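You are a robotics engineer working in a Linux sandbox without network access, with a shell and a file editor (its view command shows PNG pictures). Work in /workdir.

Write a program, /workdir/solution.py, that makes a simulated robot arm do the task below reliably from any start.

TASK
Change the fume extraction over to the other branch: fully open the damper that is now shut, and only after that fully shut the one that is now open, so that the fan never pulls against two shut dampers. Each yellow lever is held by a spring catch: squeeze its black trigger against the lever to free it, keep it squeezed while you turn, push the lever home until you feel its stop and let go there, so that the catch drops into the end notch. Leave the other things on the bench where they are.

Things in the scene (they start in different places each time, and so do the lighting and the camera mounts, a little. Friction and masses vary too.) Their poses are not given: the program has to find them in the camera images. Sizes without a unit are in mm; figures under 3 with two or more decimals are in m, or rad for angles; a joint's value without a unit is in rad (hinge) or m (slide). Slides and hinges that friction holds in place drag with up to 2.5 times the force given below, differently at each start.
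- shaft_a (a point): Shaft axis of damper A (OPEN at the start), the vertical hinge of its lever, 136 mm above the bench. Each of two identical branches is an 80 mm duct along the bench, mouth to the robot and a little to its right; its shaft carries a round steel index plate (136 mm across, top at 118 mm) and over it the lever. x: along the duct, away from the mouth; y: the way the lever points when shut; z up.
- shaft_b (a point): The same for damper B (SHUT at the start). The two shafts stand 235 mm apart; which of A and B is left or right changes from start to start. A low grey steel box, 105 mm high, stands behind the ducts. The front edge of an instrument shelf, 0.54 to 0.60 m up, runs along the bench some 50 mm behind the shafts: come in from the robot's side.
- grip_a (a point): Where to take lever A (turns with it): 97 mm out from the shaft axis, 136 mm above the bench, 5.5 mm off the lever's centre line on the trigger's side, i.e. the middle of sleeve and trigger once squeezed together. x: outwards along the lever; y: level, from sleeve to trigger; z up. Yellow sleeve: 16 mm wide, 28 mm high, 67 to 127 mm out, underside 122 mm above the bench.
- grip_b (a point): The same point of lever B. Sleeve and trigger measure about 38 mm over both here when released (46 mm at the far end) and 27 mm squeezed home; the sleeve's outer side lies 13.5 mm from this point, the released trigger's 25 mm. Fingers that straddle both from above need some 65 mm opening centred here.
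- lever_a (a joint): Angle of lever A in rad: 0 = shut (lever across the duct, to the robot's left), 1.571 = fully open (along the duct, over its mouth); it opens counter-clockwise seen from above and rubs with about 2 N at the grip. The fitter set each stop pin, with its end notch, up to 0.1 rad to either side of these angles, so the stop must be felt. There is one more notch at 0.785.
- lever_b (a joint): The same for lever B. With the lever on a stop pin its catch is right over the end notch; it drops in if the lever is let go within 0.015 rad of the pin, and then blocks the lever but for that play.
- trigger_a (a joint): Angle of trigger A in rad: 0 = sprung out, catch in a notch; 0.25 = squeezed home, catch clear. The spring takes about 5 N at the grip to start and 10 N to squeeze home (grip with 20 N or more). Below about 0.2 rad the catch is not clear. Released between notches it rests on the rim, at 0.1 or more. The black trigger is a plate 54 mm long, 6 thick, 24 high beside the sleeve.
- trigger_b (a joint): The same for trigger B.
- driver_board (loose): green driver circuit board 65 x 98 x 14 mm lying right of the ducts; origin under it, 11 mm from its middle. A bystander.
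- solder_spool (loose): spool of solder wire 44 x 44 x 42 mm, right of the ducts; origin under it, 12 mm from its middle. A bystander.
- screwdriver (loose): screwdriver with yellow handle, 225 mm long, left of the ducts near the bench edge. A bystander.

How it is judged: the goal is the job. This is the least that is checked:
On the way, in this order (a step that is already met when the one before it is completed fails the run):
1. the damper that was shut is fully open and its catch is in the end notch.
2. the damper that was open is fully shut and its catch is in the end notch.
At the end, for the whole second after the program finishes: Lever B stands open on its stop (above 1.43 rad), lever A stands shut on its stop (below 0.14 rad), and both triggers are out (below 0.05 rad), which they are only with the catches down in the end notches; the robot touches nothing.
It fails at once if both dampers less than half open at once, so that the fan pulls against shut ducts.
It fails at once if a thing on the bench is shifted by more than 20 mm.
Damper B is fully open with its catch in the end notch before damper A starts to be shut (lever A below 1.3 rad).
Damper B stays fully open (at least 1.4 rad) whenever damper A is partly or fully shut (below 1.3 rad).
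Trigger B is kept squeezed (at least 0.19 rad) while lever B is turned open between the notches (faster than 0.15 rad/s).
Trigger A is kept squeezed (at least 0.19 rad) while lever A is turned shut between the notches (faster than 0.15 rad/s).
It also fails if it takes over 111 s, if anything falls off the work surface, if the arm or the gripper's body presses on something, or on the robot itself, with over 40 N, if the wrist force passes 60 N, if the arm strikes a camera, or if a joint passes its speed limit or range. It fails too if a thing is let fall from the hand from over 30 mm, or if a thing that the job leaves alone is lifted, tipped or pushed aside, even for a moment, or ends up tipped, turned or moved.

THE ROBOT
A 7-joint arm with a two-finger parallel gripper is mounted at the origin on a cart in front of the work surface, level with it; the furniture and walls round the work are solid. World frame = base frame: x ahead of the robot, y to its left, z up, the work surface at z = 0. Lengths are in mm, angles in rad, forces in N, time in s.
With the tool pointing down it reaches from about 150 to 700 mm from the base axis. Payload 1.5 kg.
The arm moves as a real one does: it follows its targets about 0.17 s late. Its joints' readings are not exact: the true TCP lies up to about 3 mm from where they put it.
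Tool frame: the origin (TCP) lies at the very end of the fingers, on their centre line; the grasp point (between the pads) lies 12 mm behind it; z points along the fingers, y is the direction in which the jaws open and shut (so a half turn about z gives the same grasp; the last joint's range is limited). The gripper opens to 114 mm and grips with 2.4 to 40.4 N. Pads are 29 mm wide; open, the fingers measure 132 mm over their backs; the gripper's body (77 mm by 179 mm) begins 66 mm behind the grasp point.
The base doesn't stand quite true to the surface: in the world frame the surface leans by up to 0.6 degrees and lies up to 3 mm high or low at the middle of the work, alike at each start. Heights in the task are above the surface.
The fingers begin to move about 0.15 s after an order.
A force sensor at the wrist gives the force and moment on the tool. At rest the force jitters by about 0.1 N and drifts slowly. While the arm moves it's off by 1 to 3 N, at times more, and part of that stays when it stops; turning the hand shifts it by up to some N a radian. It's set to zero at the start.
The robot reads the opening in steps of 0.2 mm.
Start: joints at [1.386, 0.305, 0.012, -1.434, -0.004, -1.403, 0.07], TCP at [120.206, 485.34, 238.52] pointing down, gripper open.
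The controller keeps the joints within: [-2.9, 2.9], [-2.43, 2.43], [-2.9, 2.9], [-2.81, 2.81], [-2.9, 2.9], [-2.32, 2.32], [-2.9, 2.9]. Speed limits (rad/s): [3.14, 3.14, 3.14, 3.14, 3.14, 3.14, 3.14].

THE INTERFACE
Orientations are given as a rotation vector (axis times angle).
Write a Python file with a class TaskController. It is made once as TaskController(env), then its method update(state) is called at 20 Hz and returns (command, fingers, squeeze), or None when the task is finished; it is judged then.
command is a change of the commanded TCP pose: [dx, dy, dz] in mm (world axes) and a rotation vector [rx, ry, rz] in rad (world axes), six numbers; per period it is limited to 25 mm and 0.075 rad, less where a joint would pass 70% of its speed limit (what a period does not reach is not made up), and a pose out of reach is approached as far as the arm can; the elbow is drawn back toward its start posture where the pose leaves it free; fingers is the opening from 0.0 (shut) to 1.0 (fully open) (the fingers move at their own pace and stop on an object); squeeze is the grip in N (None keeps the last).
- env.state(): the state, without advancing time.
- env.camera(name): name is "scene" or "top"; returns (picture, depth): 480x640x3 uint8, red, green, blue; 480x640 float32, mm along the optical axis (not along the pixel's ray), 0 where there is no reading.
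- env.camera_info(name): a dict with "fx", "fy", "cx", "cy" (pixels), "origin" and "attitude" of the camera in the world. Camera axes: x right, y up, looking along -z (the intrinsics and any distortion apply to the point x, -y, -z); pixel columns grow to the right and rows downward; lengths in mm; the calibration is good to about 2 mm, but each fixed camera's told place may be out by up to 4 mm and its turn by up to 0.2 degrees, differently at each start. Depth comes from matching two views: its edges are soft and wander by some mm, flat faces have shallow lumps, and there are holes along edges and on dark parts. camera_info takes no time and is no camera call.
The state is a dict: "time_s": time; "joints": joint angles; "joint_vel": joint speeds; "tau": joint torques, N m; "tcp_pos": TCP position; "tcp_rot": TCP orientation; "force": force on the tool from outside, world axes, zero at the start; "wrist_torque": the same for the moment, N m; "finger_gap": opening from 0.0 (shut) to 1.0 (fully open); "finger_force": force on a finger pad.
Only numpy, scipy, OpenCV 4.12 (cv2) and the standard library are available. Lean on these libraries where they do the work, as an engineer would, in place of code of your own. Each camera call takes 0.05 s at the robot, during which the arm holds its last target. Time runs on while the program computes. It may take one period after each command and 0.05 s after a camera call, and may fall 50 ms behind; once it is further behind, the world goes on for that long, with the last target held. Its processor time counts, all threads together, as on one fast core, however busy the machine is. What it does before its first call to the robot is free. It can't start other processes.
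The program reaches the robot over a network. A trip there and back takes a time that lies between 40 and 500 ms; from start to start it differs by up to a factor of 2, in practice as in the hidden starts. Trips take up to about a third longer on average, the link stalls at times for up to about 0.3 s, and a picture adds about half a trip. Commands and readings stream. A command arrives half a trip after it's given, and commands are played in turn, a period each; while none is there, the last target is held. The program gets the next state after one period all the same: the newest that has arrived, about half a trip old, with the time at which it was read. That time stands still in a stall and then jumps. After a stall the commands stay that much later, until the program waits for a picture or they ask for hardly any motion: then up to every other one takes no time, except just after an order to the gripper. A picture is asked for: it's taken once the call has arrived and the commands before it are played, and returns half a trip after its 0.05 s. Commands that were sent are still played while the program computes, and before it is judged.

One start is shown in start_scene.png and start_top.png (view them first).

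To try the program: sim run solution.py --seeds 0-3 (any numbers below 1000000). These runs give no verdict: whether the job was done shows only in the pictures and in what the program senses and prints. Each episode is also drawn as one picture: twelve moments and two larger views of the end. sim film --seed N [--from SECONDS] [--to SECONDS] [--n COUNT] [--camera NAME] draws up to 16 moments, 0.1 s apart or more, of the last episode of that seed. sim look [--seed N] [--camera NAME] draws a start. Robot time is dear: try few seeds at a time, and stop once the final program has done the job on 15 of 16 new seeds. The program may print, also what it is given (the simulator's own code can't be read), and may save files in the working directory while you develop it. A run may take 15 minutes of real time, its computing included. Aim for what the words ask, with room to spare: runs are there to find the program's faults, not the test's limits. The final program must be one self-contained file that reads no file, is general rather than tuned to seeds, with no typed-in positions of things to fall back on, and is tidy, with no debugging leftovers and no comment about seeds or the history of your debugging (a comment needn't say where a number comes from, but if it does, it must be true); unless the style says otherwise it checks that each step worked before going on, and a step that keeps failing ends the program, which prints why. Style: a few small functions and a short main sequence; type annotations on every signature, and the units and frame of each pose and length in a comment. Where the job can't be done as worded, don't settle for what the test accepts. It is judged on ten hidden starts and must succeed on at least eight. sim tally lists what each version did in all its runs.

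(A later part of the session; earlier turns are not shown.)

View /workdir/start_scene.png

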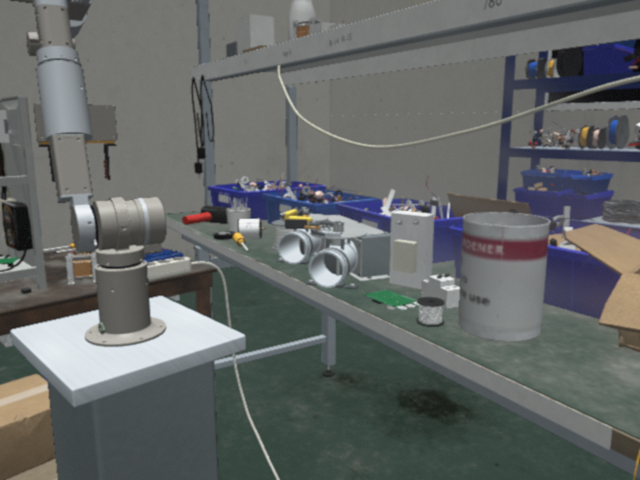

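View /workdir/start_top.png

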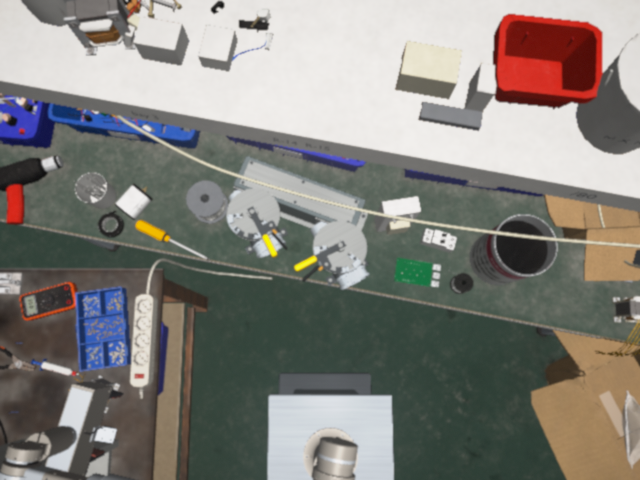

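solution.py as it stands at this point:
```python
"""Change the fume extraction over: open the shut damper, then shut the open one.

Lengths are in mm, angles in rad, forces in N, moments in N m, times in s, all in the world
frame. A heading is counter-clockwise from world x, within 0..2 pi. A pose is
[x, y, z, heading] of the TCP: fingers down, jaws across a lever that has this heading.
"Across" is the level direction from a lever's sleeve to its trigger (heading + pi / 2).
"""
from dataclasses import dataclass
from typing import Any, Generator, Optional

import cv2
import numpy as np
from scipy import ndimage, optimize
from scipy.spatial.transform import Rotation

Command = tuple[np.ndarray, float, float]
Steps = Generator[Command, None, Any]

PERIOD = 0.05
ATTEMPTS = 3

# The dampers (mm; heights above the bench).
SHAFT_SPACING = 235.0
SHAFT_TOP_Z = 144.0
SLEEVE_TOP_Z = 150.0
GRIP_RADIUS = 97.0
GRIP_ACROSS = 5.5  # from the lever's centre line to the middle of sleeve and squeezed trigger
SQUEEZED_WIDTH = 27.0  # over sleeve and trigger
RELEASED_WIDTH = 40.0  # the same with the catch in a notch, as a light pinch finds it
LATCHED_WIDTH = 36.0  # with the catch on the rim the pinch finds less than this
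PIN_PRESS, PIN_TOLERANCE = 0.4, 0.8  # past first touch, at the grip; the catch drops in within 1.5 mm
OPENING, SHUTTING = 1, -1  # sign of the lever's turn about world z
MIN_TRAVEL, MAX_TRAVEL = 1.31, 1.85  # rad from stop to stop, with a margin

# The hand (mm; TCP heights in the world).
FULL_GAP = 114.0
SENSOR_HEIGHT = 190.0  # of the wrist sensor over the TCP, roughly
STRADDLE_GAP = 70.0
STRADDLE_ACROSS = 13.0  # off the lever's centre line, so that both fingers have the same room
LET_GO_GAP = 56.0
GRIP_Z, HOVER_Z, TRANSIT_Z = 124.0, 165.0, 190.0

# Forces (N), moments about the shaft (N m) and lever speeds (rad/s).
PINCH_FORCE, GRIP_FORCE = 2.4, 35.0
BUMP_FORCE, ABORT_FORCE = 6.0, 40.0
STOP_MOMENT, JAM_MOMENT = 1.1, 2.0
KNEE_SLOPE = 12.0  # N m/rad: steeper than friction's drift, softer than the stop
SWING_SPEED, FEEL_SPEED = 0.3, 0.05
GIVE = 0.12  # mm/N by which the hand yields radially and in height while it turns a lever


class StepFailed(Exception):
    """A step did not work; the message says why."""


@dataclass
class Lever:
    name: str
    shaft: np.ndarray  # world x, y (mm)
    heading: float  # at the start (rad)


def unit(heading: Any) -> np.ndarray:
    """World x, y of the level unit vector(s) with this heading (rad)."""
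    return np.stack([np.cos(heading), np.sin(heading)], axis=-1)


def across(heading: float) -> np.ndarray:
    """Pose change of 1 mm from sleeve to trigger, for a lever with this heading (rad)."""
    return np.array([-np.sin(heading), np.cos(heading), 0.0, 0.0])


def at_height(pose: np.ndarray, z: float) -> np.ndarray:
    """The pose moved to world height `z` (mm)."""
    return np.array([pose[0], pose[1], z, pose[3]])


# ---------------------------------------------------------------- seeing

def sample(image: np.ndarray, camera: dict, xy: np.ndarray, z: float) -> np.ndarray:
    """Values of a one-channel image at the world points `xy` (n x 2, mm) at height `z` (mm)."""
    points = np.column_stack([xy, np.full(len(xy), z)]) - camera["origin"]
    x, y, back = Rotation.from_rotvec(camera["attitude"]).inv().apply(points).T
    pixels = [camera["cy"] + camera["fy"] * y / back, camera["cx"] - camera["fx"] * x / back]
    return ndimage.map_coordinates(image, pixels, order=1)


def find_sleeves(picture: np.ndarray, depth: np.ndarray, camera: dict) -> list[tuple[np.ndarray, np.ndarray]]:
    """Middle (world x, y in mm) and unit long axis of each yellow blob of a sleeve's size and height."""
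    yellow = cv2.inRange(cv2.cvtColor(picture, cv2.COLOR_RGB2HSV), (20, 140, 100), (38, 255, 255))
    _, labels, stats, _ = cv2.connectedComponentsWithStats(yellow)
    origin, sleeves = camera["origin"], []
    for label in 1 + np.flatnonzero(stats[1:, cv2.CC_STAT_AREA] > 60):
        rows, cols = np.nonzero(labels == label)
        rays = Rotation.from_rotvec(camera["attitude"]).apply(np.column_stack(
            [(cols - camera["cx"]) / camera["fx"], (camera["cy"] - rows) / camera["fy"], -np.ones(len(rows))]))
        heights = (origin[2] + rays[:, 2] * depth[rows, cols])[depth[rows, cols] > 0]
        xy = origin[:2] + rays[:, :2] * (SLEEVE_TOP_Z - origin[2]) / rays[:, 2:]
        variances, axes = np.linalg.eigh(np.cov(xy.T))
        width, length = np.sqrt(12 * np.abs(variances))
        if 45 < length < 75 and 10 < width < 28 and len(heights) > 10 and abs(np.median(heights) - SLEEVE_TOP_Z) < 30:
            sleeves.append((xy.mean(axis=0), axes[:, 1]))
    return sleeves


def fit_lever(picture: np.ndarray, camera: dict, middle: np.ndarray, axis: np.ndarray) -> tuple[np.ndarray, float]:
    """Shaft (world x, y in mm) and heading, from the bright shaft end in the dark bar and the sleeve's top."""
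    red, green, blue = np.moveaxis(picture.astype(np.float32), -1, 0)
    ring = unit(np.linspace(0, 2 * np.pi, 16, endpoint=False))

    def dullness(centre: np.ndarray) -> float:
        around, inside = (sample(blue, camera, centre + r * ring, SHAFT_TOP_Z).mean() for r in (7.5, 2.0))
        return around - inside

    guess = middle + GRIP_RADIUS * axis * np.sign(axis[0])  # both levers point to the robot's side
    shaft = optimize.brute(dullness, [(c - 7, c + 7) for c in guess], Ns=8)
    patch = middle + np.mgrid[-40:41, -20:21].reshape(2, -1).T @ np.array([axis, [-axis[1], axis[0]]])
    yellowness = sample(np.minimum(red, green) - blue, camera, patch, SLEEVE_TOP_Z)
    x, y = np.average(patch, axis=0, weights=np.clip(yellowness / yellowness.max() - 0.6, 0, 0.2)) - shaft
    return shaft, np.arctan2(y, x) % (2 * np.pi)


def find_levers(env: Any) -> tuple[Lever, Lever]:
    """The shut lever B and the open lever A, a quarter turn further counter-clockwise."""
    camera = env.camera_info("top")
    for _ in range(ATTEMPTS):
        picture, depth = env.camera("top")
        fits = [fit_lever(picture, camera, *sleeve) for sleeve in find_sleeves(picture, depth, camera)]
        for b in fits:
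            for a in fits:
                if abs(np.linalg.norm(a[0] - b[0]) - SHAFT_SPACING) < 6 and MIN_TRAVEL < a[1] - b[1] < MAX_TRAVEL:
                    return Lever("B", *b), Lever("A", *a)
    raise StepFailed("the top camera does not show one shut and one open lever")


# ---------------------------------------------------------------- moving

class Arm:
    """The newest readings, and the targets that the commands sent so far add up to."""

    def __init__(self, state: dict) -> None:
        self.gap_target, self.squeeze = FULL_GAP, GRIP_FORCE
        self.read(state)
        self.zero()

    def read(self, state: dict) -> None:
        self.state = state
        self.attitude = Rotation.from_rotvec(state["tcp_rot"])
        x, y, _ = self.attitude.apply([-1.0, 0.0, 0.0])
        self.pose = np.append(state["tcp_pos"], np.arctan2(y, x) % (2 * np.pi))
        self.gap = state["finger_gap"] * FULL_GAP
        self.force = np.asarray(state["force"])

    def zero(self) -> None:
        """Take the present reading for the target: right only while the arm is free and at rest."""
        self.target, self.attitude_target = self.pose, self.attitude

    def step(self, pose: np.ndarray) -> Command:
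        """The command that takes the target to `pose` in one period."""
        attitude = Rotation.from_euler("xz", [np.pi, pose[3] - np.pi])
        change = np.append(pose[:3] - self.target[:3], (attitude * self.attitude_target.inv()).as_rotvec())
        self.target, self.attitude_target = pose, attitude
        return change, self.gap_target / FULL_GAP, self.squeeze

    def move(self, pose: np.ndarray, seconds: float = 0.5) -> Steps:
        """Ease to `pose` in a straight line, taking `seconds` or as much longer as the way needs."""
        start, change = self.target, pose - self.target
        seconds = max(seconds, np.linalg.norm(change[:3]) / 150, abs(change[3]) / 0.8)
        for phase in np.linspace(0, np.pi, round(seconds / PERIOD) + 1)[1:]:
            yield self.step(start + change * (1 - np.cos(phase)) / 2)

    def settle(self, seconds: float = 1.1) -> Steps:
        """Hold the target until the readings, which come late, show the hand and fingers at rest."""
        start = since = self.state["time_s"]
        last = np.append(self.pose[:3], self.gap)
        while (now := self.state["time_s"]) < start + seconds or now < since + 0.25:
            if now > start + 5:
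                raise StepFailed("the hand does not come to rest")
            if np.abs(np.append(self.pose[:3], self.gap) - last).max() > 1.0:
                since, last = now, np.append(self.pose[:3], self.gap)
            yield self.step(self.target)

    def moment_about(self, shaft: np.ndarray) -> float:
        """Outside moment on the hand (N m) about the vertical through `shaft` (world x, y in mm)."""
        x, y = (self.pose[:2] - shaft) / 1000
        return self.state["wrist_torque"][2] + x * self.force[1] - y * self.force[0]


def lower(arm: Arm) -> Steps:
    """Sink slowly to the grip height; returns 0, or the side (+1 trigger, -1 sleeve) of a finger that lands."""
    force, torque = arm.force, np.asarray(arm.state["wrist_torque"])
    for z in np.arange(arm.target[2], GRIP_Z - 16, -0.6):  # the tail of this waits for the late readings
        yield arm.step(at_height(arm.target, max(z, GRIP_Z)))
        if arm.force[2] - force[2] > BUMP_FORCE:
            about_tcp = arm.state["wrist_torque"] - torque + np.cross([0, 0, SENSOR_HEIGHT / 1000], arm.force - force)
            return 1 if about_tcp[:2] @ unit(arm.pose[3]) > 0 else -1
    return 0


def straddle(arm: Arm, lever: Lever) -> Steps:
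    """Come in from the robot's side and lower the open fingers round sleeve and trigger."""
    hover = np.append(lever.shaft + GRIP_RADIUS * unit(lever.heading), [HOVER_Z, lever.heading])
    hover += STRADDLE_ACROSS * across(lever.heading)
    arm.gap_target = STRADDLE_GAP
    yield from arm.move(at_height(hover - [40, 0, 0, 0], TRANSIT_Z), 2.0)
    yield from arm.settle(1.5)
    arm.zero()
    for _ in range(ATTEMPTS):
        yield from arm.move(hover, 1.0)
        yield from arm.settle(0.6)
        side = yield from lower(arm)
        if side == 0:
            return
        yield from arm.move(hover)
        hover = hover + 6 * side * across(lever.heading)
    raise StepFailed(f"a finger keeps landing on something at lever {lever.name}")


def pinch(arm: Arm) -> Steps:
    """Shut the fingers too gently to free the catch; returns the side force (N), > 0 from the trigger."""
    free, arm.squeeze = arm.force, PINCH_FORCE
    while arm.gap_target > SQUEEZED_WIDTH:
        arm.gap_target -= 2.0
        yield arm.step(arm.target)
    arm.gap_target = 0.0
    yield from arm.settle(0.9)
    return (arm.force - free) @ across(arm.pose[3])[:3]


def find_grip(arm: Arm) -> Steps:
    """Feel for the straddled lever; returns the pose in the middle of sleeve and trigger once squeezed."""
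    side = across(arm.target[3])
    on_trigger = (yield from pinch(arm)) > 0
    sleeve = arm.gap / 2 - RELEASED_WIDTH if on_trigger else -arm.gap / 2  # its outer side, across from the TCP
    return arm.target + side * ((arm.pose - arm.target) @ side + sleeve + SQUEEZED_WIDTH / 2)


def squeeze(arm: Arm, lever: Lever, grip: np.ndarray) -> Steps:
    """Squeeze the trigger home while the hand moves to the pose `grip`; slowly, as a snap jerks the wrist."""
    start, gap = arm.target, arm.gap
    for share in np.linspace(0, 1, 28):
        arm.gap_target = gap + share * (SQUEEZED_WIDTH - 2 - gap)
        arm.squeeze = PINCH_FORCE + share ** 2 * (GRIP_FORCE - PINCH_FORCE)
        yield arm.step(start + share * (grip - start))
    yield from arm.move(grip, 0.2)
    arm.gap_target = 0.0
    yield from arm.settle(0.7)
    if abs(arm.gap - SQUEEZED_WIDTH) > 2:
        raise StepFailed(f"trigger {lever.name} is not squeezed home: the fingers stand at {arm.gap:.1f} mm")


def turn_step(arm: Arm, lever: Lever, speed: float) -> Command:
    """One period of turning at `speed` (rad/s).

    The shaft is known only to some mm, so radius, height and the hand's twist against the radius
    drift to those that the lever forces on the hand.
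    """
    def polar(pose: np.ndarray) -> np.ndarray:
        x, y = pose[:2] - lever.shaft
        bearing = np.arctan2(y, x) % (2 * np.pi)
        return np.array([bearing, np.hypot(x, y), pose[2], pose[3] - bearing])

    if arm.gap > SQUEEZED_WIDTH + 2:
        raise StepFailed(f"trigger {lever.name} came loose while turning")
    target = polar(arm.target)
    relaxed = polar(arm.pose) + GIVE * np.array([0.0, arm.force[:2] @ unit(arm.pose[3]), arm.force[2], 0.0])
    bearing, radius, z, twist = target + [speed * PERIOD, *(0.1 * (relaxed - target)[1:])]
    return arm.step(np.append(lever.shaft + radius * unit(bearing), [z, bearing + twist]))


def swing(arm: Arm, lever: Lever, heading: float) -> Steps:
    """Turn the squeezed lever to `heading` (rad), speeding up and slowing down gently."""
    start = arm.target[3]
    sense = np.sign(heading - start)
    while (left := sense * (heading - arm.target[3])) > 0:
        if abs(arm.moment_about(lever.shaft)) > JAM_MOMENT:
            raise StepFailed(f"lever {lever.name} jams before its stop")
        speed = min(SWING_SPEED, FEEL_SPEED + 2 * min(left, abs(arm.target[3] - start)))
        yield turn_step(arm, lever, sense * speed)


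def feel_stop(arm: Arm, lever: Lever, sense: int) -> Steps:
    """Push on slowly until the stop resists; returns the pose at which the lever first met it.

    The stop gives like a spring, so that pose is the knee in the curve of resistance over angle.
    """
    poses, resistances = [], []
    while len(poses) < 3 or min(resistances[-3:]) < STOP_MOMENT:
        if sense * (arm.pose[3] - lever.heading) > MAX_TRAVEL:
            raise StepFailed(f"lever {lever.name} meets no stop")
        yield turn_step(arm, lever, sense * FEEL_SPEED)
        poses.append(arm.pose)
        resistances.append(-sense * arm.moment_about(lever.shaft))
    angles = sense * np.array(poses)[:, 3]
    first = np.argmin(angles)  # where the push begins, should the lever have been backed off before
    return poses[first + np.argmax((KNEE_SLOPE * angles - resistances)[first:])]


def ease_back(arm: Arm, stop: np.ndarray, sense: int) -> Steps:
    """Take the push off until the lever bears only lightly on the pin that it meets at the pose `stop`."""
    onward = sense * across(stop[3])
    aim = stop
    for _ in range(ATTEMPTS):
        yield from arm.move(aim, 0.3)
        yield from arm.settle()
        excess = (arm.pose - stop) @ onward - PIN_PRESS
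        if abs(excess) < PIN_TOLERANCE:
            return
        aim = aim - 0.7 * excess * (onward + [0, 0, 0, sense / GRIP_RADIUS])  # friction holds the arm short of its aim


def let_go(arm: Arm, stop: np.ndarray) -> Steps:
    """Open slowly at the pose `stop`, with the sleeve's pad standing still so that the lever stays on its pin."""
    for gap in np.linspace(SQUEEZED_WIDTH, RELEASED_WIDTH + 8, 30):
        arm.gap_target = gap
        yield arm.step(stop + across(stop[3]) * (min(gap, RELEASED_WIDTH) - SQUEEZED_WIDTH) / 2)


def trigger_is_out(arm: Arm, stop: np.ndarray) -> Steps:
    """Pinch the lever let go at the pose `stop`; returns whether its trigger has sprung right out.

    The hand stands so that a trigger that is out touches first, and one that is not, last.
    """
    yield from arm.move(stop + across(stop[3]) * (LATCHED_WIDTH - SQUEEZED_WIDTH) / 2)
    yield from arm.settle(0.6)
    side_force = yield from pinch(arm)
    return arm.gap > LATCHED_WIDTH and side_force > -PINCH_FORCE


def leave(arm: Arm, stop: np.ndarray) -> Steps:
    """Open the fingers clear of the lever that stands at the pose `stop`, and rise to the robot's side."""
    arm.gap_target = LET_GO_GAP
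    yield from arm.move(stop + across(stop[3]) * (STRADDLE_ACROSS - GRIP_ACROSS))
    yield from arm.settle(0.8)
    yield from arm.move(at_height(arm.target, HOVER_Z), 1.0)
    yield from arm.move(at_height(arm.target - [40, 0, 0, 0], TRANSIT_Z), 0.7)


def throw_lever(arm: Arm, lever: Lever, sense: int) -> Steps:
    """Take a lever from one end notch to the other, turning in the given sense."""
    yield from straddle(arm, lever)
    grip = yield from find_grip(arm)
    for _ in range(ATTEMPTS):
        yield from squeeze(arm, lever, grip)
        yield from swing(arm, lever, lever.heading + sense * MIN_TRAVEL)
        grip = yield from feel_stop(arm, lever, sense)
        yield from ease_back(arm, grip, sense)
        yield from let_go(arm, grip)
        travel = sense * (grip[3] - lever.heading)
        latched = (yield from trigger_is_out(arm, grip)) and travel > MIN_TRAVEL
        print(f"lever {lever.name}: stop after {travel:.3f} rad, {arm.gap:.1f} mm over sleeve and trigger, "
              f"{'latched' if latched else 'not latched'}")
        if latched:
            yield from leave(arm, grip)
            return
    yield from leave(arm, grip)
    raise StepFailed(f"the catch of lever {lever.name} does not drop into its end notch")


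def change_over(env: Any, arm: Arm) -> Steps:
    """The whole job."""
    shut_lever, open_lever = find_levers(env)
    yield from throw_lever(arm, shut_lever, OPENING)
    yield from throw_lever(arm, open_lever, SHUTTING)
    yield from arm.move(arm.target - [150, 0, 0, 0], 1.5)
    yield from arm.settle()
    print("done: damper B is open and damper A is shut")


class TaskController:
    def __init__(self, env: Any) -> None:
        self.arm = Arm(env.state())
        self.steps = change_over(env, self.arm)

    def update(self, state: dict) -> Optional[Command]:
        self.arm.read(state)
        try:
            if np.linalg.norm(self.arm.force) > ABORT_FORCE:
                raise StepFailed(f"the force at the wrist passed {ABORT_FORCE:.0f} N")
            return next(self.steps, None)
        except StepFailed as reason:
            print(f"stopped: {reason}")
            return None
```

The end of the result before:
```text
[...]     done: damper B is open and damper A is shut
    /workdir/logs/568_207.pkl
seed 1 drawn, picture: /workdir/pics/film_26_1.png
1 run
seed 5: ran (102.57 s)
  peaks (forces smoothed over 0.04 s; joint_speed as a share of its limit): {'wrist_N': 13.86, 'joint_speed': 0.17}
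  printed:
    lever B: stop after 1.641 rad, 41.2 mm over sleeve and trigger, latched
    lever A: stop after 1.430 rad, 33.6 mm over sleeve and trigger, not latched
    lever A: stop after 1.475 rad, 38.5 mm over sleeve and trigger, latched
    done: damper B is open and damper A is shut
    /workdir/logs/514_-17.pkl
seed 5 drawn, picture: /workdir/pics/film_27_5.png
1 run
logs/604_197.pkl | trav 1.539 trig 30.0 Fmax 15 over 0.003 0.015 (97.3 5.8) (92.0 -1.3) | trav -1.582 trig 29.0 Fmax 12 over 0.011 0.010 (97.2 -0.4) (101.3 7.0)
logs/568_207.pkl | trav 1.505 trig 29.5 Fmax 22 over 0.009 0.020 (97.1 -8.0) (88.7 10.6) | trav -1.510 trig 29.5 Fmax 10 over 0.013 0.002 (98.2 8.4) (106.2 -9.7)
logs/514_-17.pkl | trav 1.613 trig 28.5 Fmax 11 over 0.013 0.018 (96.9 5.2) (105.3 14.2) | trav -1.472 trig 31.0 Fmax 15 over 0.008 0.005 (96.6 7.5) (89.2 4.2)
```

```bash
cd /workdir; sed -i 's/MIN_TRAVEL, MAX_TRAVEL = 1.31, 1.85/MIN_TRAVEL, MAX_TRAVEL = 1.34, 1.85/' solution.py; cat > trig.py <<'E'
import pickle,glob,numpy as np
from solution import *
def meas(p,d,cam):
    fits=sorted([fit_lever(p,cam,*x) for x in find_sleeves(p,d,cam)],key=lambda x:-x[0][1]);o=[]
    for side,(c,h) in zip('LR',fits):
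        ys=np.arange(14,42,.1); v=sum(sample(p.max(-1).astype('f4'),cam,c+r*unit(h)+ys[:,None]*unit(h+np.pi/2),140) for r in range(106,117,2))
        w=np.clip(v.min()+60-v,0,None); o.append((side+('open' if h>2.9 else 'shut'),round(float(w@ys/w.sum()),1)))
    return o
if __name__=='__main__':
  for name,src in(('start',[(lambda d:(*d['top'][0],d['top_info']))(pickle.load(open(f,'rb'))) for f in glob.glob('data/*')]),('end',[(lambda d:(*d[2],d[3]))(pickle.load(open(f,'rb'))) for f in glob.glob('logs/*')])):
    r={}
    for x in src:
        for k,v in meas(*x): r.setdefault(k,[]).append(v)
    print(name,sorted(r.items()))
E
python3 trig.py; sed -n 135,400p solution.py
```

```text
start [('Lopen', [30.9, 31.2, 30.8, 30.6, 30.6]), ('Lshut', [30.6, 30.4, 31.2, 31.3, 31.2, 30.6, 31.1]), ('Ropen', [30.5, 30.2, 29.5, 29.9, 30.9, 30.7, 29.5]), ('Rshut', [30.1, 32.7, 30.3, 30.4, 29.7])]
end [('Lopen', [30.3, 30.8]), ('Lshut', [31.6]), ('Ropen', [29.6]), ('Rshut', [29.7, 29.8])]

# ---------------------------------------------------------------- moving

class Arm:
    """The newest readings, and the targets that the commands sent so far add up to."""

    def __init__(self, state: dict) -> None:
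        self.gap_target, self.squeeze = FULL_GAP, GRIP_FORCE
        self.read(state)
        self.zero()

    def read(self, state: dict) -> None:
        self.state = state
        self.attitude = Rotation.from_rotvec(state["tcp_rot"])
        x, y, _ = self.attitude.apply([-1.0, 0.0, 0.0])
        self.pose = np.append(state["tcp_pos"], np.arctan2(y, x) % (2 * np.pi))
        self.gap = state["finger_gap"] * FULL_GAP
        self.force = np.asarray(state["force"])

    def zero(self) -> None:
        """Take the present reading for the target: right only while the arm is free and at rest."""
        self.target, self.attitude_target = self.pose, self.attitude

    def step(self, pose: np.ndarray) -> Command:
        """The command that takes the target to `pose` in one period."""
        attitude = Rotation.from_euler("xz", [np.pi, pose[3] - np.pi])
        change = np.append(pose[:3] - self.target[:3], (attitude * self.attitude_target.inv()).as_rotvec())
        self.target, self.attitude_target = pose, attitude
        return change, self.gap_target / FULL_GAP, self.squeeze

    def move(self, pose: np.ndarray, seconds: float = 0.5) -> Steps:
        """Ease to `pose` in a straight line, taking `seconds` or as much longer as the way needs."""
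        start, change = self.target, pose - self.target
        seconds = max(seconds, np.linalg.norm(change[:3]) / 150, abs(change[3]) / 0.8)
        for phase in np.linspace(0, np.pi, round(seconds / PERIOD) + 1)[1:]:
            yield self.step(start + change * (1 - np.cos(phase)) / 2)

    def settle(self, seconds: float = 1.1) -> Steps:
        """Hold the target until the readings, which come late, show the hand and fingers at rest."""
        start = since = self.state["time_s"]
        last = np.append(self.pose[:3], self.gap)
        while (now := self.state["time_s"]) < start + seconds or now < since + 0.25:
            if now > start + 5:
                raise StepFailed("the hand does not come to rest")
            if np.abs(np.append(self.pose[:3], self.gap) - last).max() > 1.0:
                since, last = now, np.append(self.pose[:3], self.gap)
            yield self.step(self.target)

    def moment_about(self, shaft: np.ndarray) -> float:
        """Outside moment on the hand (N m) about the vertical through `shaft` (world x, y in mm)."""
        x, y = (self.pose[:2] - shaft) / 1000
        return self.state["wrist_torque"][2] + x * self.force[1] - y * self.force[0]


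def lower(arm: Arm) -> Steps:
    """Sink slowly to the grip height; returns 0, or the side (+1 trigger, -1 sleeve) of a finger that lands."""
    force, torque = arm.force, np.asarray(arm.state["wrist_torque"])
    for z in np.arange(arm.target[2], GRIP_Z - 16, -0.6):  # the tail of this waits for the late readings
        yield arm.step(at_height(arm.target, max(z, GRIP_Z)))
        if arm.force[2] - force[2] > BUMP_FORCE:
            about_tcp = arm.state["wrist_torque"] - torque + np.cross([0, 0, SENSOR_HEIGHT / 1000], arm.force - force)
            return 1 if about_tcp[:2] @ unit(arm.pose[3]) > 0 else -1
    return 0


def straddle(arm: Arm, lever: Lever) -> Steps:
    """Come in from the robot's side and lower the open fingers round sleeve and trigger."""
    hover = np.append(lever.shaft + GRIP_RADIUS * unit(lever.heading), [HOVER_Z, lever.heading])
    hover += STRADDLE_ACROSS * across(lever.heading)
    arm.gap_target = STRADDLE_GAP
    yield from arm.move(at_height(hover - [40, 0, 0, 0], TRANSIT_Z), 2.0)
    yield from arm.settle(1.5)
    arm.zero()
    for _ in range(ATTEMPTS):
        yield from arm.move(hover, 1.0)
        yield from arm.settle(0.6)
        side = yield from lower(arm)
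        if side == 0:
            return
        yield from arm.move(hover)
        hover = hover + 6 * side * across(lever.heading)
    raise StepFailed(f"a finger keeps landing on something at lever {lever.name}")


def pinch(arm: Arm) -> Steps:
    """Shut the fingers too gently to free the catch; returns the side force (N), > 0 from the trigger."""
    free, arm.squeeze = arm.force, PINCH_FORCE
    while arm.gap_target > SQUEEZED_WIDTH:
        arm.gap_target -= 2.0
        yield arm.step(arm.target)
    arm.gap_target = 0.0
    yield from arm.settle(0.9)
    return (arm.force - free) @ across(arm.pose[3])[:3]


def find_grip(arm: Arm) -> Steps:
    """Feel for the straddled lever; returns the pose in the middle of sleeve and trigger once squeezed."""
    side = across(arm.target[3])
    on_trigger = (yield from pinch(arm)) > 0
    sleeve = arm.gap / 2 - RELEASED_WIDTH if on_trigger else -arm.gap / 2  # its outer side, across from the TCP
    return arm.target + side * ((arm.pose - arm.target) @ side + sleeve + SQUEEZED_WIDTH / 2)


def squeeze(arm: Arm, lever: Lever, grip: np.ndarray) -> Steps:
    """Squeeze the trigger home while the hand moves to the pose `grip`; slowly, as a snap jerks the wrist."""
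    start, gap = arm.target, arm.gap
    for share in np.linspace(0, 1, 28):
        arm.gap_target = gap + share * (SQUEEZED_WIDTH - 2 - gap)
        arm.squeeze = PINCH_FORCE + share ** 2 * (GRIP_FORCE - PINCH_FORCE)
        yield arm.step(start + share * (grip - start))
    yield from arm.move(grip, 0.2)
    arm.gap_target = 0.0
    yield from arm.settle(0.7)
    if abs(arm.gap - SQUEEZED_WIDTH) > 2:
        raise StepFailed(f"trigger {lever.name} is not squeezed home: the fingers stand at {arm.gap:.1f} mm")


def turn_step(arm: Arm, lever: Lever, speed: float) -> Command:
    """One period of turning at `speed` (rad/s).

    The shaft is known only to some mm, so radius, height and the hand's twist against the radius
    drift to those that the lever forces on the hand.
    """
    def polar(pose: np.ndarray) -> np.ndarray:
        x, y = pose[:2] - lever.shaft
        bearing = np.arctan2(y, x) % (2 * np.pi)
        return np.array([bearing, np.hypot(x, y), pose[2], pose[3] - bearing])

    if arm.gap > SQUEEZED_WIDTH + 2:
        raise StepFailed(f"trigger {lever.name} came loose while turning")
    target = polar(arm.target)
    relaxed = polar(arm.pose) + GIVE * np.array([0.0, arm.force[:2] @ unit(arm.pose[3]), arm.force[2], 0.0])
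    bearing, radius, z, twist = target + [speed * PERIOD, *(0.1 * (relaxed - target)[1:])]
    return arm.step(np.append(lever.shaft + radius * unit(bearing), [z, bearing + twist]))


def swing(arm: Arm, lever: Lever, heading: float) -> Steps:
    """Turn the squeezed lever to `heading` (rad), speeding up and slowing down gently."""
    start = arm.target[3]
    sense = np.sign(heading - start)
    while (left := sense * (heading - arm.target[3])) > 0:
        if abs(arm.moment_about(lever.shaft)) > JAM_MOMENT:
            raise StepFailed(f"lever {lever.name} jams before its stop")
        speed = min(SWING_SPEED, FEEL_SPEED + 2 * min(left, abs(arm.target[3] - start)))
        yield turn_step(arm, lever, sense * speed)


def feel_stop(arm: Arm, lever: Lever, sense: int) -> Steps:
    """Push on slowly until the stop resists; returns the pose at which the lever first met it.

    The stop gives like a spring, so that pose is the knee in the curve of resistance over angle.
    """
    poses, resistances = [], []
    while len(poses) < 3 or min(resistances[-3:]) < STOP_MOMENT:
        if sense * (arm.pose[3] - lever.heading) > MAX_TRAVEL:
            raise StepFailed(f"lever {lever.name} meets no stop")
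        yield turn_step(arm, lever, sense * FEEL_SPEED)
        poses.append(arm.pose)
        resistances.append(-sense * arm.moment_about(lever.shaft))
    angles = sense * np.array(poses)[:, 3]
    first = np.argmin(angles)  # where the push begins, should the lever have been backed off before
    return poses[first + np.argmax((KNEE_SLOPE * angles - resistances)[first:])]


def ease_back(arm: Arm, stop: np.ndarray, sense: int) -> Steps:
    """Take the push off until the lever bears only lightly on the pin that it meets at the pose `stop`."""
    onward = sense * across(stop[3])
    aim = stop
    for _ in range(ATTEMPTS):
        yield from arm.move(aim, 0.3)
        yield from arm.settle()
        excess = (arm.pose - stop) @ onward - PIN_PRESS
        if abs(excess) < PIN_TOLERANCE:
            return
        aim = aim - 0.7 * excess * (onward + [0, 0, 0, sense / GRIP_RADIUS])  # friction holds the arm short of its aim


def let_go(arm: Arm, stop: np.ndarray) -> Steps:
    """Open slowly at the pose `stop`, with the sleeve's pad standing still so that the lever stays on its pin."""
    for gap in np.linspace(SQUEEZED_WIDTH, RELEASED_WIDTH + 8, 30):
        arm.gap_target = gap
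        yield arm.step(stop + across(stop[3]) * (min(gap, RELEASED_WIDTH) - SQUEEZED_WIDTH) / 2)


def trigger_is_out(arm: Arm, stop: np.ndarray) -> Steps:
    """Pinch the lever let go at the pose `stop`; returns whether its trigger has sprung right out.

    The hand stands so that a trigger that is out touches first, and one that is not, last.
    """
    yield from arm.move(stop + across(stop[3]) * (LATCHED_WIDTH - SQUEEZED_WIDTH) / 2)
    yield from arm.settle(0.6)
    side_force = yield from pinch(arm)
    return arm.gap > LATCHED_WIDTH and side_force > -PINCH_FORCE


def leave(arm: Arm, stop: np.ndarray) -> Steps:
    """Open the fingers clear of the lever that stands at the pose `stop`, and rise to the robot's side."""
    arm.gap_target = LET_GO_GAP
    yield from arm.move(stop + across(stop[3]) * (STRADDLE_ACROSS - GRIP_ACROSS))
    yield from arm.settle(0.8)
    yield from arm.move(at_height(arm.target, HOVER_Z), 1.0)
    yield from arm.move(at_height(arm.target - [40, 0, 0, 0], TRANSIT_Z), 0.7)


def throw_lever(arm: Arm, lever: Lever, sense: int) -> Steps:
    """Take a lever from one end notch to the other, turning in the given sense."""
    yield from straddle(arm, lever)
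    grip = yield from find_grip(arm)
    for _ in range(ATTEMPTS):
        yield from squeeze(arm, lever, grip)
        yield from swing(arm, lever, lever.heading + sense * MIN_TRAVEL)
        grip = yield from feel_stop(arm, lever, sense)
        yield from ease_back(arm, grip, sense)
        yield from let_go(arm, grip)
        travel = sense * (grip[3] - lever.heading)
        latched = (yield from trigger_is_out(arm, grip)) and travel > MIN_TRAVEL
        print(f"lever {lever.name}: stop after {travel:.3f} rad, {arm.gap:.1f} mm over sleeve and trigger, "
              f"{'latched' if latched else 'not latched'}")
        if latched:
            yield from leave(arm, grip)
            return
    yield from leave(arm, grip)
    raise StepFailed(f"the catch of lever {lever.name} does not drop into its end notch")


def change_over(env: Any, arm: Arm) -> Steps:
    """The whole job."""
    shut_lever, open_lever = find_levers(env)
    yield from throw_lever(arm, shut_lever, OPENING)
    yield from throw_lever(arm, open_lever, SHUTTING)
    yield from arm.move(arm.target - [150, 0, 0, 0], 1.5)
    yield from arm.settle()
    print("done: damper B is open and damper A is shut")


class TaskController:
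    def __init__(self, env: Any) -> None:
        self.arm = Arm(env.state())
        self.steps = change_over(env, self.arm)

    def update(self, state: dict) -> Optional[Command]:
        self.arm.read(state)
        try:
            if np.linalg.norm(self.arm.force) > ABORT_FORCE:
                raise StepFailed(f"the force at the wrist passed {ABORT_FORCE:.0f} N")
            return next(self.steps, None)
        except StepFailed as reason:
            print(f"stopped: {reason}")
            return None
```

```bash
cd /workdir; sed -i 's/    return arm.gap > LATCHED_WIDTH and side_force > -PINCH_FORCE/    return LATCHED_WIDTH < arm.gap < RELEASED_WIDTH + 6 and side_force > -PINCH_FORCE/' solution.py; sim run solution.py --seeds 100-103
```

```text
seed 100: ran (77.85 s)
  peaks (forces smoothed over 0.04 s; joint_speed as a share of its limit): {'wrist_N': 14.53, 'joint_speed': 0.16}
  printed:
    lever B: stop after 1.592 rad, 40.0 mm over sleeve and trigger, latched
    lever A: stop after 1.557 rad, 38.5 mm over sleeve and trigger, latched
    done: damper B is open and damper A is shut
seed 101: ran (84.41 s)
  peaks (forces smoothed over 0.04 s; joint_speed as a share of its limit): {'wrist_N': 15.49, 'joint_speed': 0.21}
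  printed:
    lever B: stop after 1.636 rad, 40.0 mm over sleeve and trigger, latched
    lever A: stop after 1.655 rad, 38.7 mm over sleeve and trigger, latched
    done: damper B is open and damper A is shut
seed 102: ran (82.65 s)
  peaks (forces smoothed over 0.04 s; joint_speed as a share of its limit): {'wrist_N': 9.81, 'joint_speed': 0.23}
  printed:
    lever B: stop after 1.648 rad, 41.1 mm over sleeve and trigger, latched
    lever A: stop after 1.562 rad, 39.5 mm over sleeve and trigger, latched
    done: damper B is open and damper A is shut
seed 103: ran (79.82 s)
  peaks (forces smoothed over 0.04 s; joint_speed as a share of its limit): {'wrist_N': 10.63, 'joint_speed': 0.15}
  printed:
    lever B: stop after 1.538 rad, 41.4 mm over sleeve and trigger, latched
    lever A: stop after 1.460 rad, 40.2 mm over sleeve and trigger, latched
    done: damper B is open and damper A is shut
seed 100 drawn, picture: /workdir/pics/film_31_100.png
seed 101 drawn, picture: /workdir/pics/film_31_101.png
seed 102 drawn, picture: /workdir/pics/film_31_102.png
seed 103 drawn, picture: /workdir/pics/film_31_103.png
4 run
```

View /workdir/pics/film_31_101.png

```bash
cd /workdir; sim run solution.py --seeds 104-107 | grep -v drawn
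```

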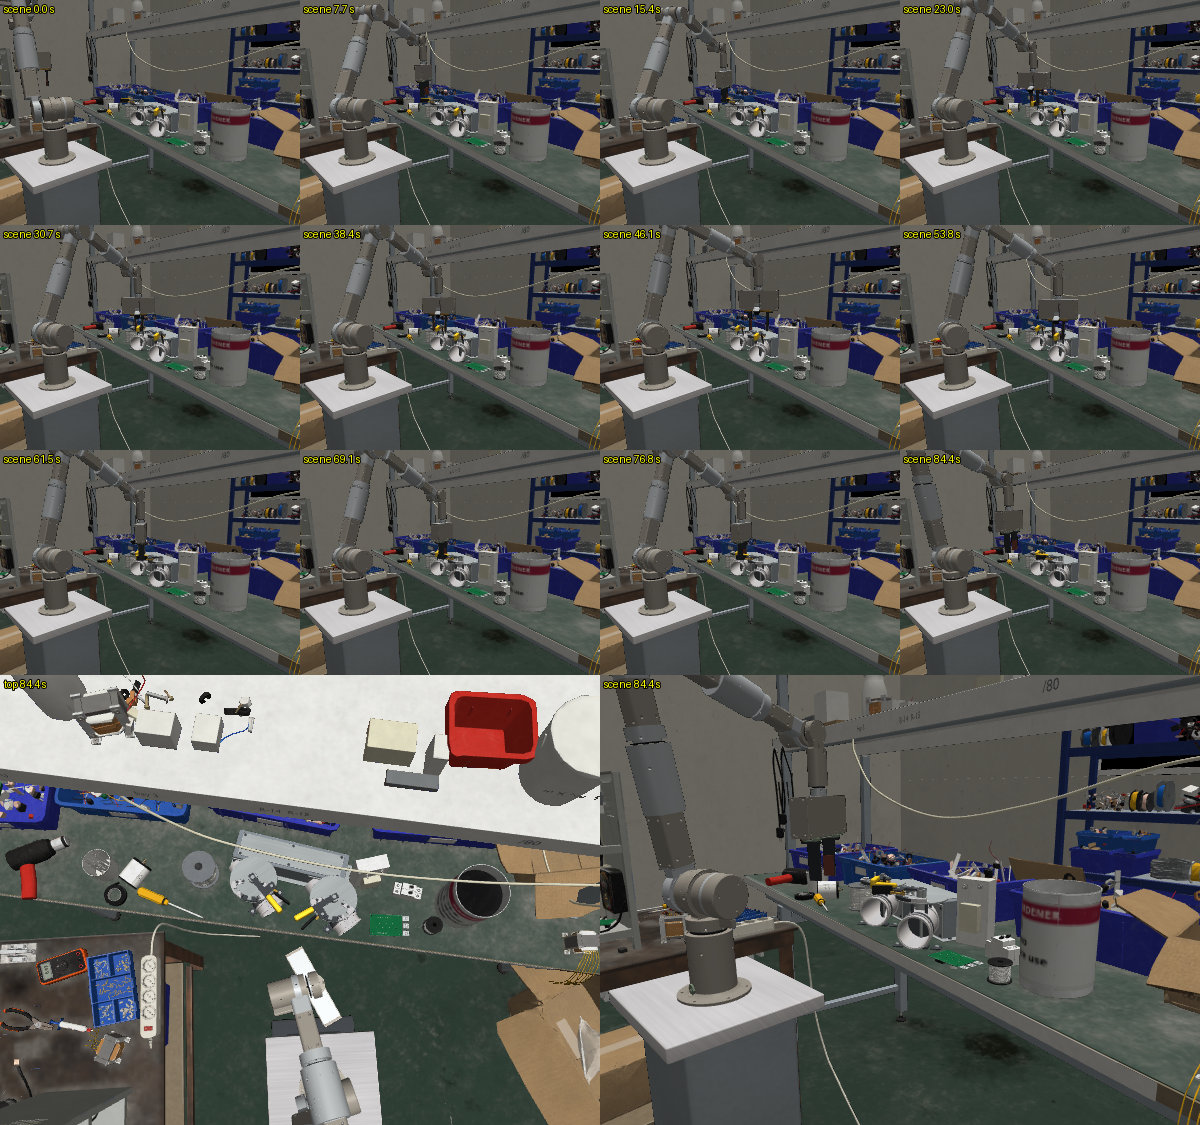

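```text
seed 104: ran (79.66 s)
  peaks (forces smoothed over 0.04 s; joint_speed as a share of its limit): {'wrist_N': 12.07, 'joint_speed': 0.17}
  printed:
    lever B: stop after 1.508 rad, 41.9 mm over sleeve and trigger, latched
    lever A: stop after 1.501 rad, 37.7 mm over sleeve and trigger, latched
    done: damper B is open and damper A is shut
seed 105: ran (81.18 s)
  peaks (forces smoothed over 0.04 s; joint_speed as a share of its limit): {'wrist_N': 10.72, 'joint_speed': 0.23}
  printed:
    lever B: stop after 1.531 rad, 41.7 mm over sleeve and trigger, latched
    lever A: stop after 1.600 rad, 39.2 mm over sleeve and trigger, latched
    done: damper B is open and damper A is shut
seed 106: ran (82.81 s)
  peaks (forces smoothed over 0.04 s; joint_speed as a share of its limit): {'wrist_N': 13.3, 'joint_speed': 0.23}
  printed:
    lever B: stop after 1.521 rad, 40.5 mm over sleeve and trigger, latched
    lever A: stop after 1.628 rad, 39.2 mm over sleeve and trigger, latched
    done: damper B is open and damper A is shut
seed 107: ran (82.68 s)
  peaks (forces smoothed over 0.04 s; joint_speed as a share of its limit): {'wrist_N': 13.5, 'joint_speed': 0.21}
  printed:
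    lever B: stop after 1.606 rad, 40.0 mm over sleeve and trigger, latched
    lever A: stop after 1.646 rad, 37.5 mm over sleeve and trigger, latched
    done: damper B is open and damper A is shut
4 run
```

```bash
cd /workdir; sim run solution.py --seeds 108-111 | grep -v drawn; sim run solution.py --seeds 112-115 | grep -v drawn; python3 - <<'E'
import cv2,glob,numpy as np
t=[]
for s in range(100,116):
    im=cv2.imread(glob.glob(f'pics/film_*_{s}.png')[0])[835:965,170:400]
    im=cv2.resize(im,None,fx=2,fy=2,interpolation=cv2.INTER_CUBIC); cv2.putText(im,str(s),(5,250),0,.7,(255,255,255),2); t.append(im)
cv2.imwrite('a.png',np.vstack([np.hstack(t[i:i+4]) for i in range(0,16,4)]))
E
sim tally
```

View /workdir/a.png

```text
seed 108: ran (81.32 s)
  peaks (forces smoothed over 0.04 s; joint_speed as a share of its limit): {'wrist_N': 14.91, 'joint_speed': 0.22}
  printed:
    lever B: stop after 1.655 rad, 40.7 mm over sleeve and trigger, latched
    lever A: stop after 1.644 rad, 38.5 mm over sleeve and trigger, latched
    done: damper B is open and damper A is shut
seed 109: ran (80.02 s)
  peaks (forces smoothed over 0.04 s; joint_speed as a share of its limit): {'wrist_N': 13.15, 'joint_speed': 0.27}
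  printed:
    lever B: stop after 1.614 rad, 39.7 mm over sleeve and trigger, latched
    lever A: stop after 1.641 rad, 38.8 mm over sleeve and trigger, latched
    done: damper B is open and damper A is shut
seed 110: ran (81.61 s)
  peaks (forces smoothed over 0.04 s; joint_speed as a share of its limit): {'wrist_N': 10.78, 'joint_speed': 0.15}
  printed:
    lever B: stop after 1.568 rad, 38.8 mm over sleeve and trigger, latched
    lever A: stop after 1.529 rad, 38.8 mm over sleeve and trigger, latched
    done: damper B is open and damper A is shut
seed 111: ran (80.95 s)
  peaks (forces smoothed over 0.04 s; joint_speed as a share of its limit): {'wrist_N': 11.71, 'joint_speed': 0.15}
  printed:
    lever B: stop after 1.544 rad, 40.4 mm over sleeve and trigger, latched
    lever A: stop after 1.589 rad, 37.5 mm over sleeve and trigger, latched
    done: damper B is open and damper A is shut
4 run
seed 112: ran (78.23 s)
  peaks (forces smoothed over 0.04 s; joint_speed as a share of its limit): {'wrist_N': 13.24, 'joint_speed': 0.19}
  printed:
    lever B: stop after 1.669 rad, 41.2 mm over sleeve and trigger, latched
    lever A: stop after 1.517 rad, 41.2 mm over sleeve and trigger, latched
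    done: damper B is open and damper A is shut
seed 113: ran (76.84 s)
  peaks (forces smoothed over 0.04 s; joint_speed as a share of its limit): {'wrist_N': 14.34, 'joint_speed': 0.21}
  printed:
    lever B: stop after 1.528 rad, 38.8 mm over sleeve and trigger, latched
    lever A: stop after 1.631 rad, 39.2 mm over sleeve and trigger, latched
    done: damper B is open and damper A is shut
seed 114: ran (82.88 s)
  peaks (forces smoothed over 0.04 s; joint_speed as a share of its limit): {'wrist_N': 10.12, 'joint_speed': 0.15}
  printed:
    lever B: stop after 1.525 rad, 41.1 mm over sleeve and trigger, latched
    lever A: stop after 1.634 rad, 39.0 mm over sleeve and trigger, latched
    done: damper B is open and damper A is shut
seed 115: ran (78.94 s)
  peaks (forces smoothed over 0.04 s; joint_speed as a share of its limit): {'wrist_N': 16.02, 'joint_speed': 0.22}
  printed:
    lever B: stop after 1.543 rad, 40.7 mm over sleeve and trigger, latched
    lever A: stop after 1.635 rad, 38.2 mm over sleeve and trigger, latched
    done: damper B is open and damper A is shut
4 run
versions 1-2: 12 runs
version 3, exp1.py: 1 runs, on seeds 0; peak wrist force 13 N, highest fall 0 mm, largest shift of a thing to be left alone 0 mm
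version 4, exp2.py: 1 runs, on seeds 0; peak wrist force 60 N, highest fall 0 mm, largest shift of a thing to be left alone 0 mm
version 5, exp2.py: 1 runs, on seeds 0; peak wrist force 12 N, highest fall 0 mm, largest shift of a thing to be left alone 0 mm
version 6, dev.py: 1 runs, on seeds 0; peak wrist force 25 N, highest fall 0 mm, largest shift of a thing to be left alone 0 mm
version 7, dev.py: 4 runs, on seeds 0,4-6; peak wrist force 17 N, highest fall 0 mm, largest shift of a thing to be left alone 0 mm
version 8, dev.py: 2 runs, on seeds 5,7; peak wrist force 17 N, highest fall 0 mm, largest shift of a thing to be left alone 0 mm
version 9, dev.py: 1 runs, on seeds 1; peak wrist force 23 N, highest fall 0 mm, largest shift of a thing to be left alone 0 mm
version 10, dev.py: 1 runs, on seeds 8; peak wrist force 16 N, highest fall 0 mm, largest shift of a thing to be left alone 0 mm
version 11, dev.py: 1 runs, on seeds 7; peak wrist force 16 N, highest fall 0 mm, largest shift of a thing to be left alone 0 mm
version 12, dev.py: 1 runs, on seeds 1; peak wrist force 22 N, highest fall 0 mm, largest shift of a thing to be left alone 0 mm
version 13, dev.py: 1 runs, on seeds 5; peak wrist force 14 N, highest fall 0 mm, largest shift of a thing to be left alone 0 mm
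version 14, solution.py as it stands: 16 runs, on seeds 100-115; peak wrist force 16 N, highest fall 0 mm, largest shift of a thing to be left alone 0 mm
```

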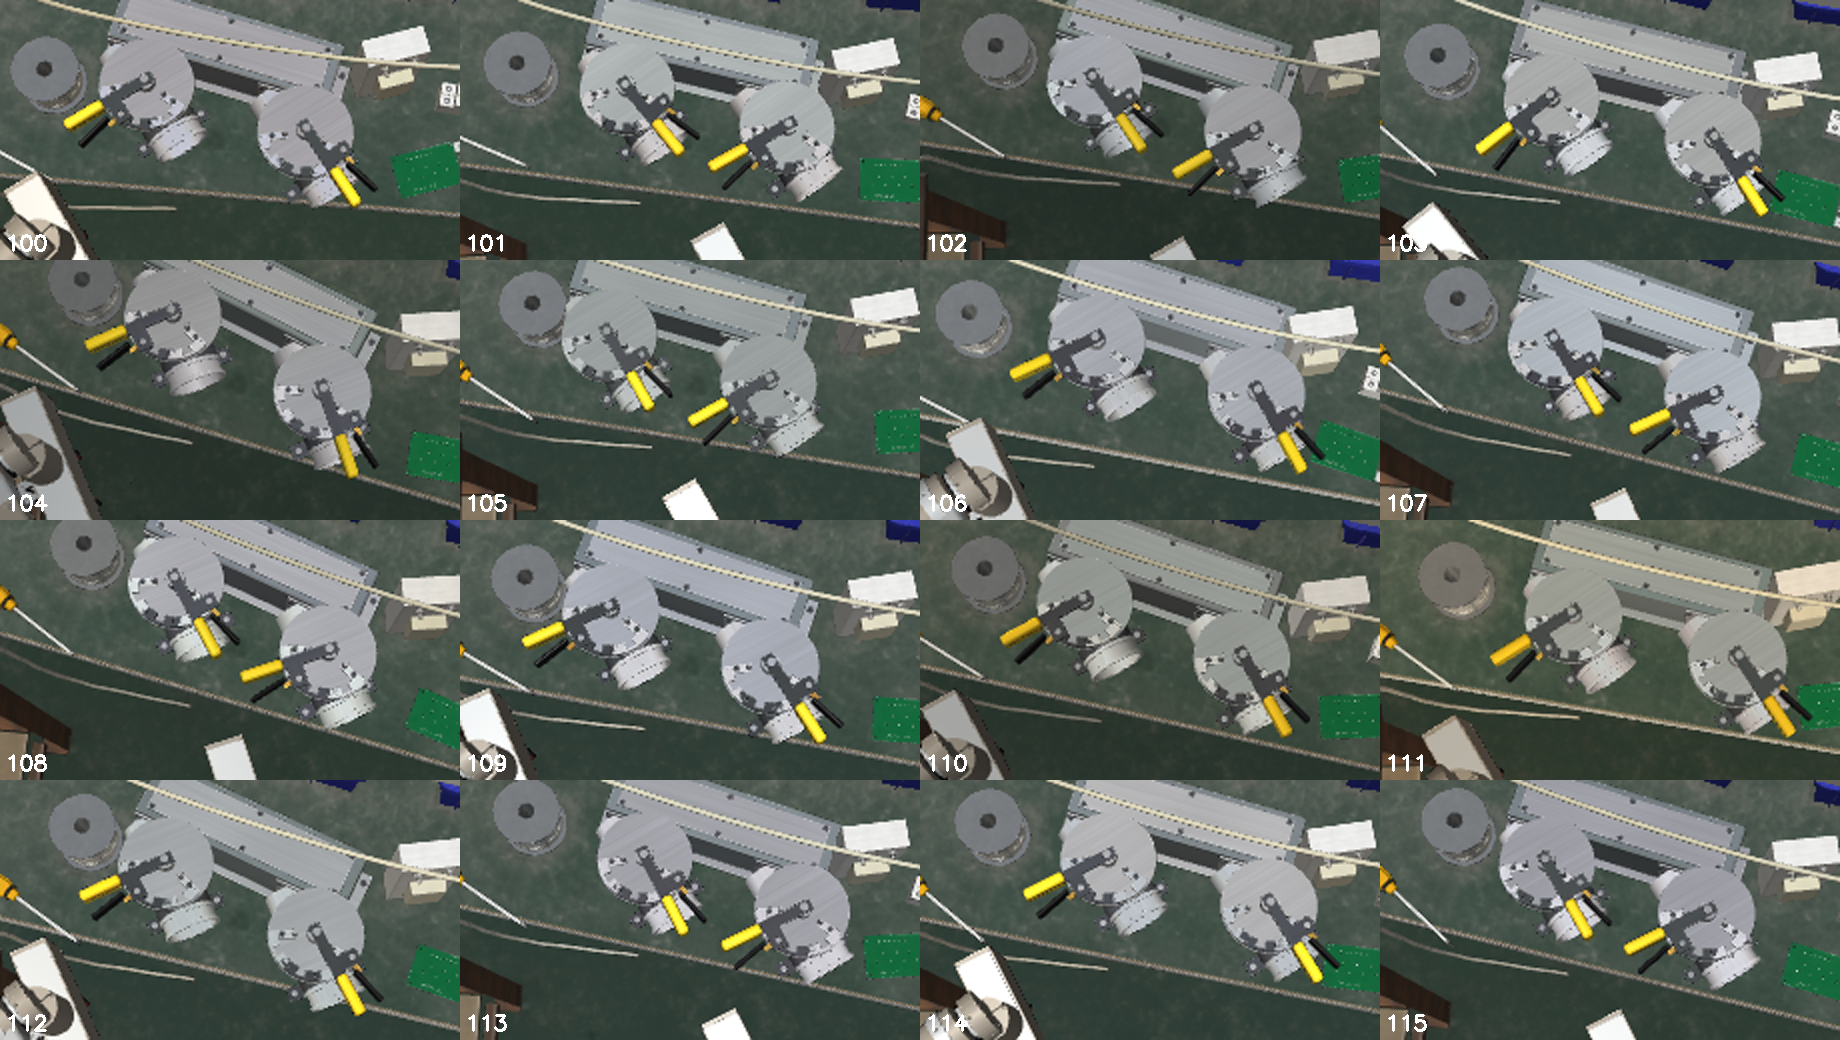

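```bash
cd /workdir; python3 - <<'E'
import cv2,glob,numpy as np
for s in range(100,116):
    im=cv2.imread(glob.glob(f'pics/film_*_{s}.png')[0])[865:965,200:400]
    h=cv2.cvtColor(im,cv2.COLOR_BGR2HSV); m=(h[...,1]>180)&(h[...,2]>150)&(h[...,0]<45)
    print(s,np.percentile(h[m][:,0],[10,50,90]),np.median(h[m][:,2]))
E
grep -n "seed\|open(" solution.py; rm -rf dev.py exp1.py exp2.py probe.py per.py per2.py v.py v2.py v3.py vision_part.py b.png c.png __pycache__; ls
```

```text
100 [24. 28. 30.] 253.0
101 [23. 26. 29.] 253.0
102 [25. 25. 25.] 222.0
103 [24. 28. 30.] 254.0
104 [25. 25. 25.] 220.0
105 [25.5 28.  30. ] 247.0
106 [25. 25. 26.] 246.0
107 [24. 27. 28.] 250.0
108 [25.  25.  26.7] 240.0
109 [25. 27. 29.] 249.0
110 [23. 23. 23.] 225.0
111 [22. 23. 23.] 232.0
112 [23. 27. 30.] 255.0
113 [25. 28. 30.] 248.0
114 [25. 28. 30.] 255.0
115 [24. 26. 29.] 247.0
a.png
chk.py
data
devtail.py
logs
mk.sh
pics
show.py
solution.py
start_scene.png
start_top.png
trig.py
```

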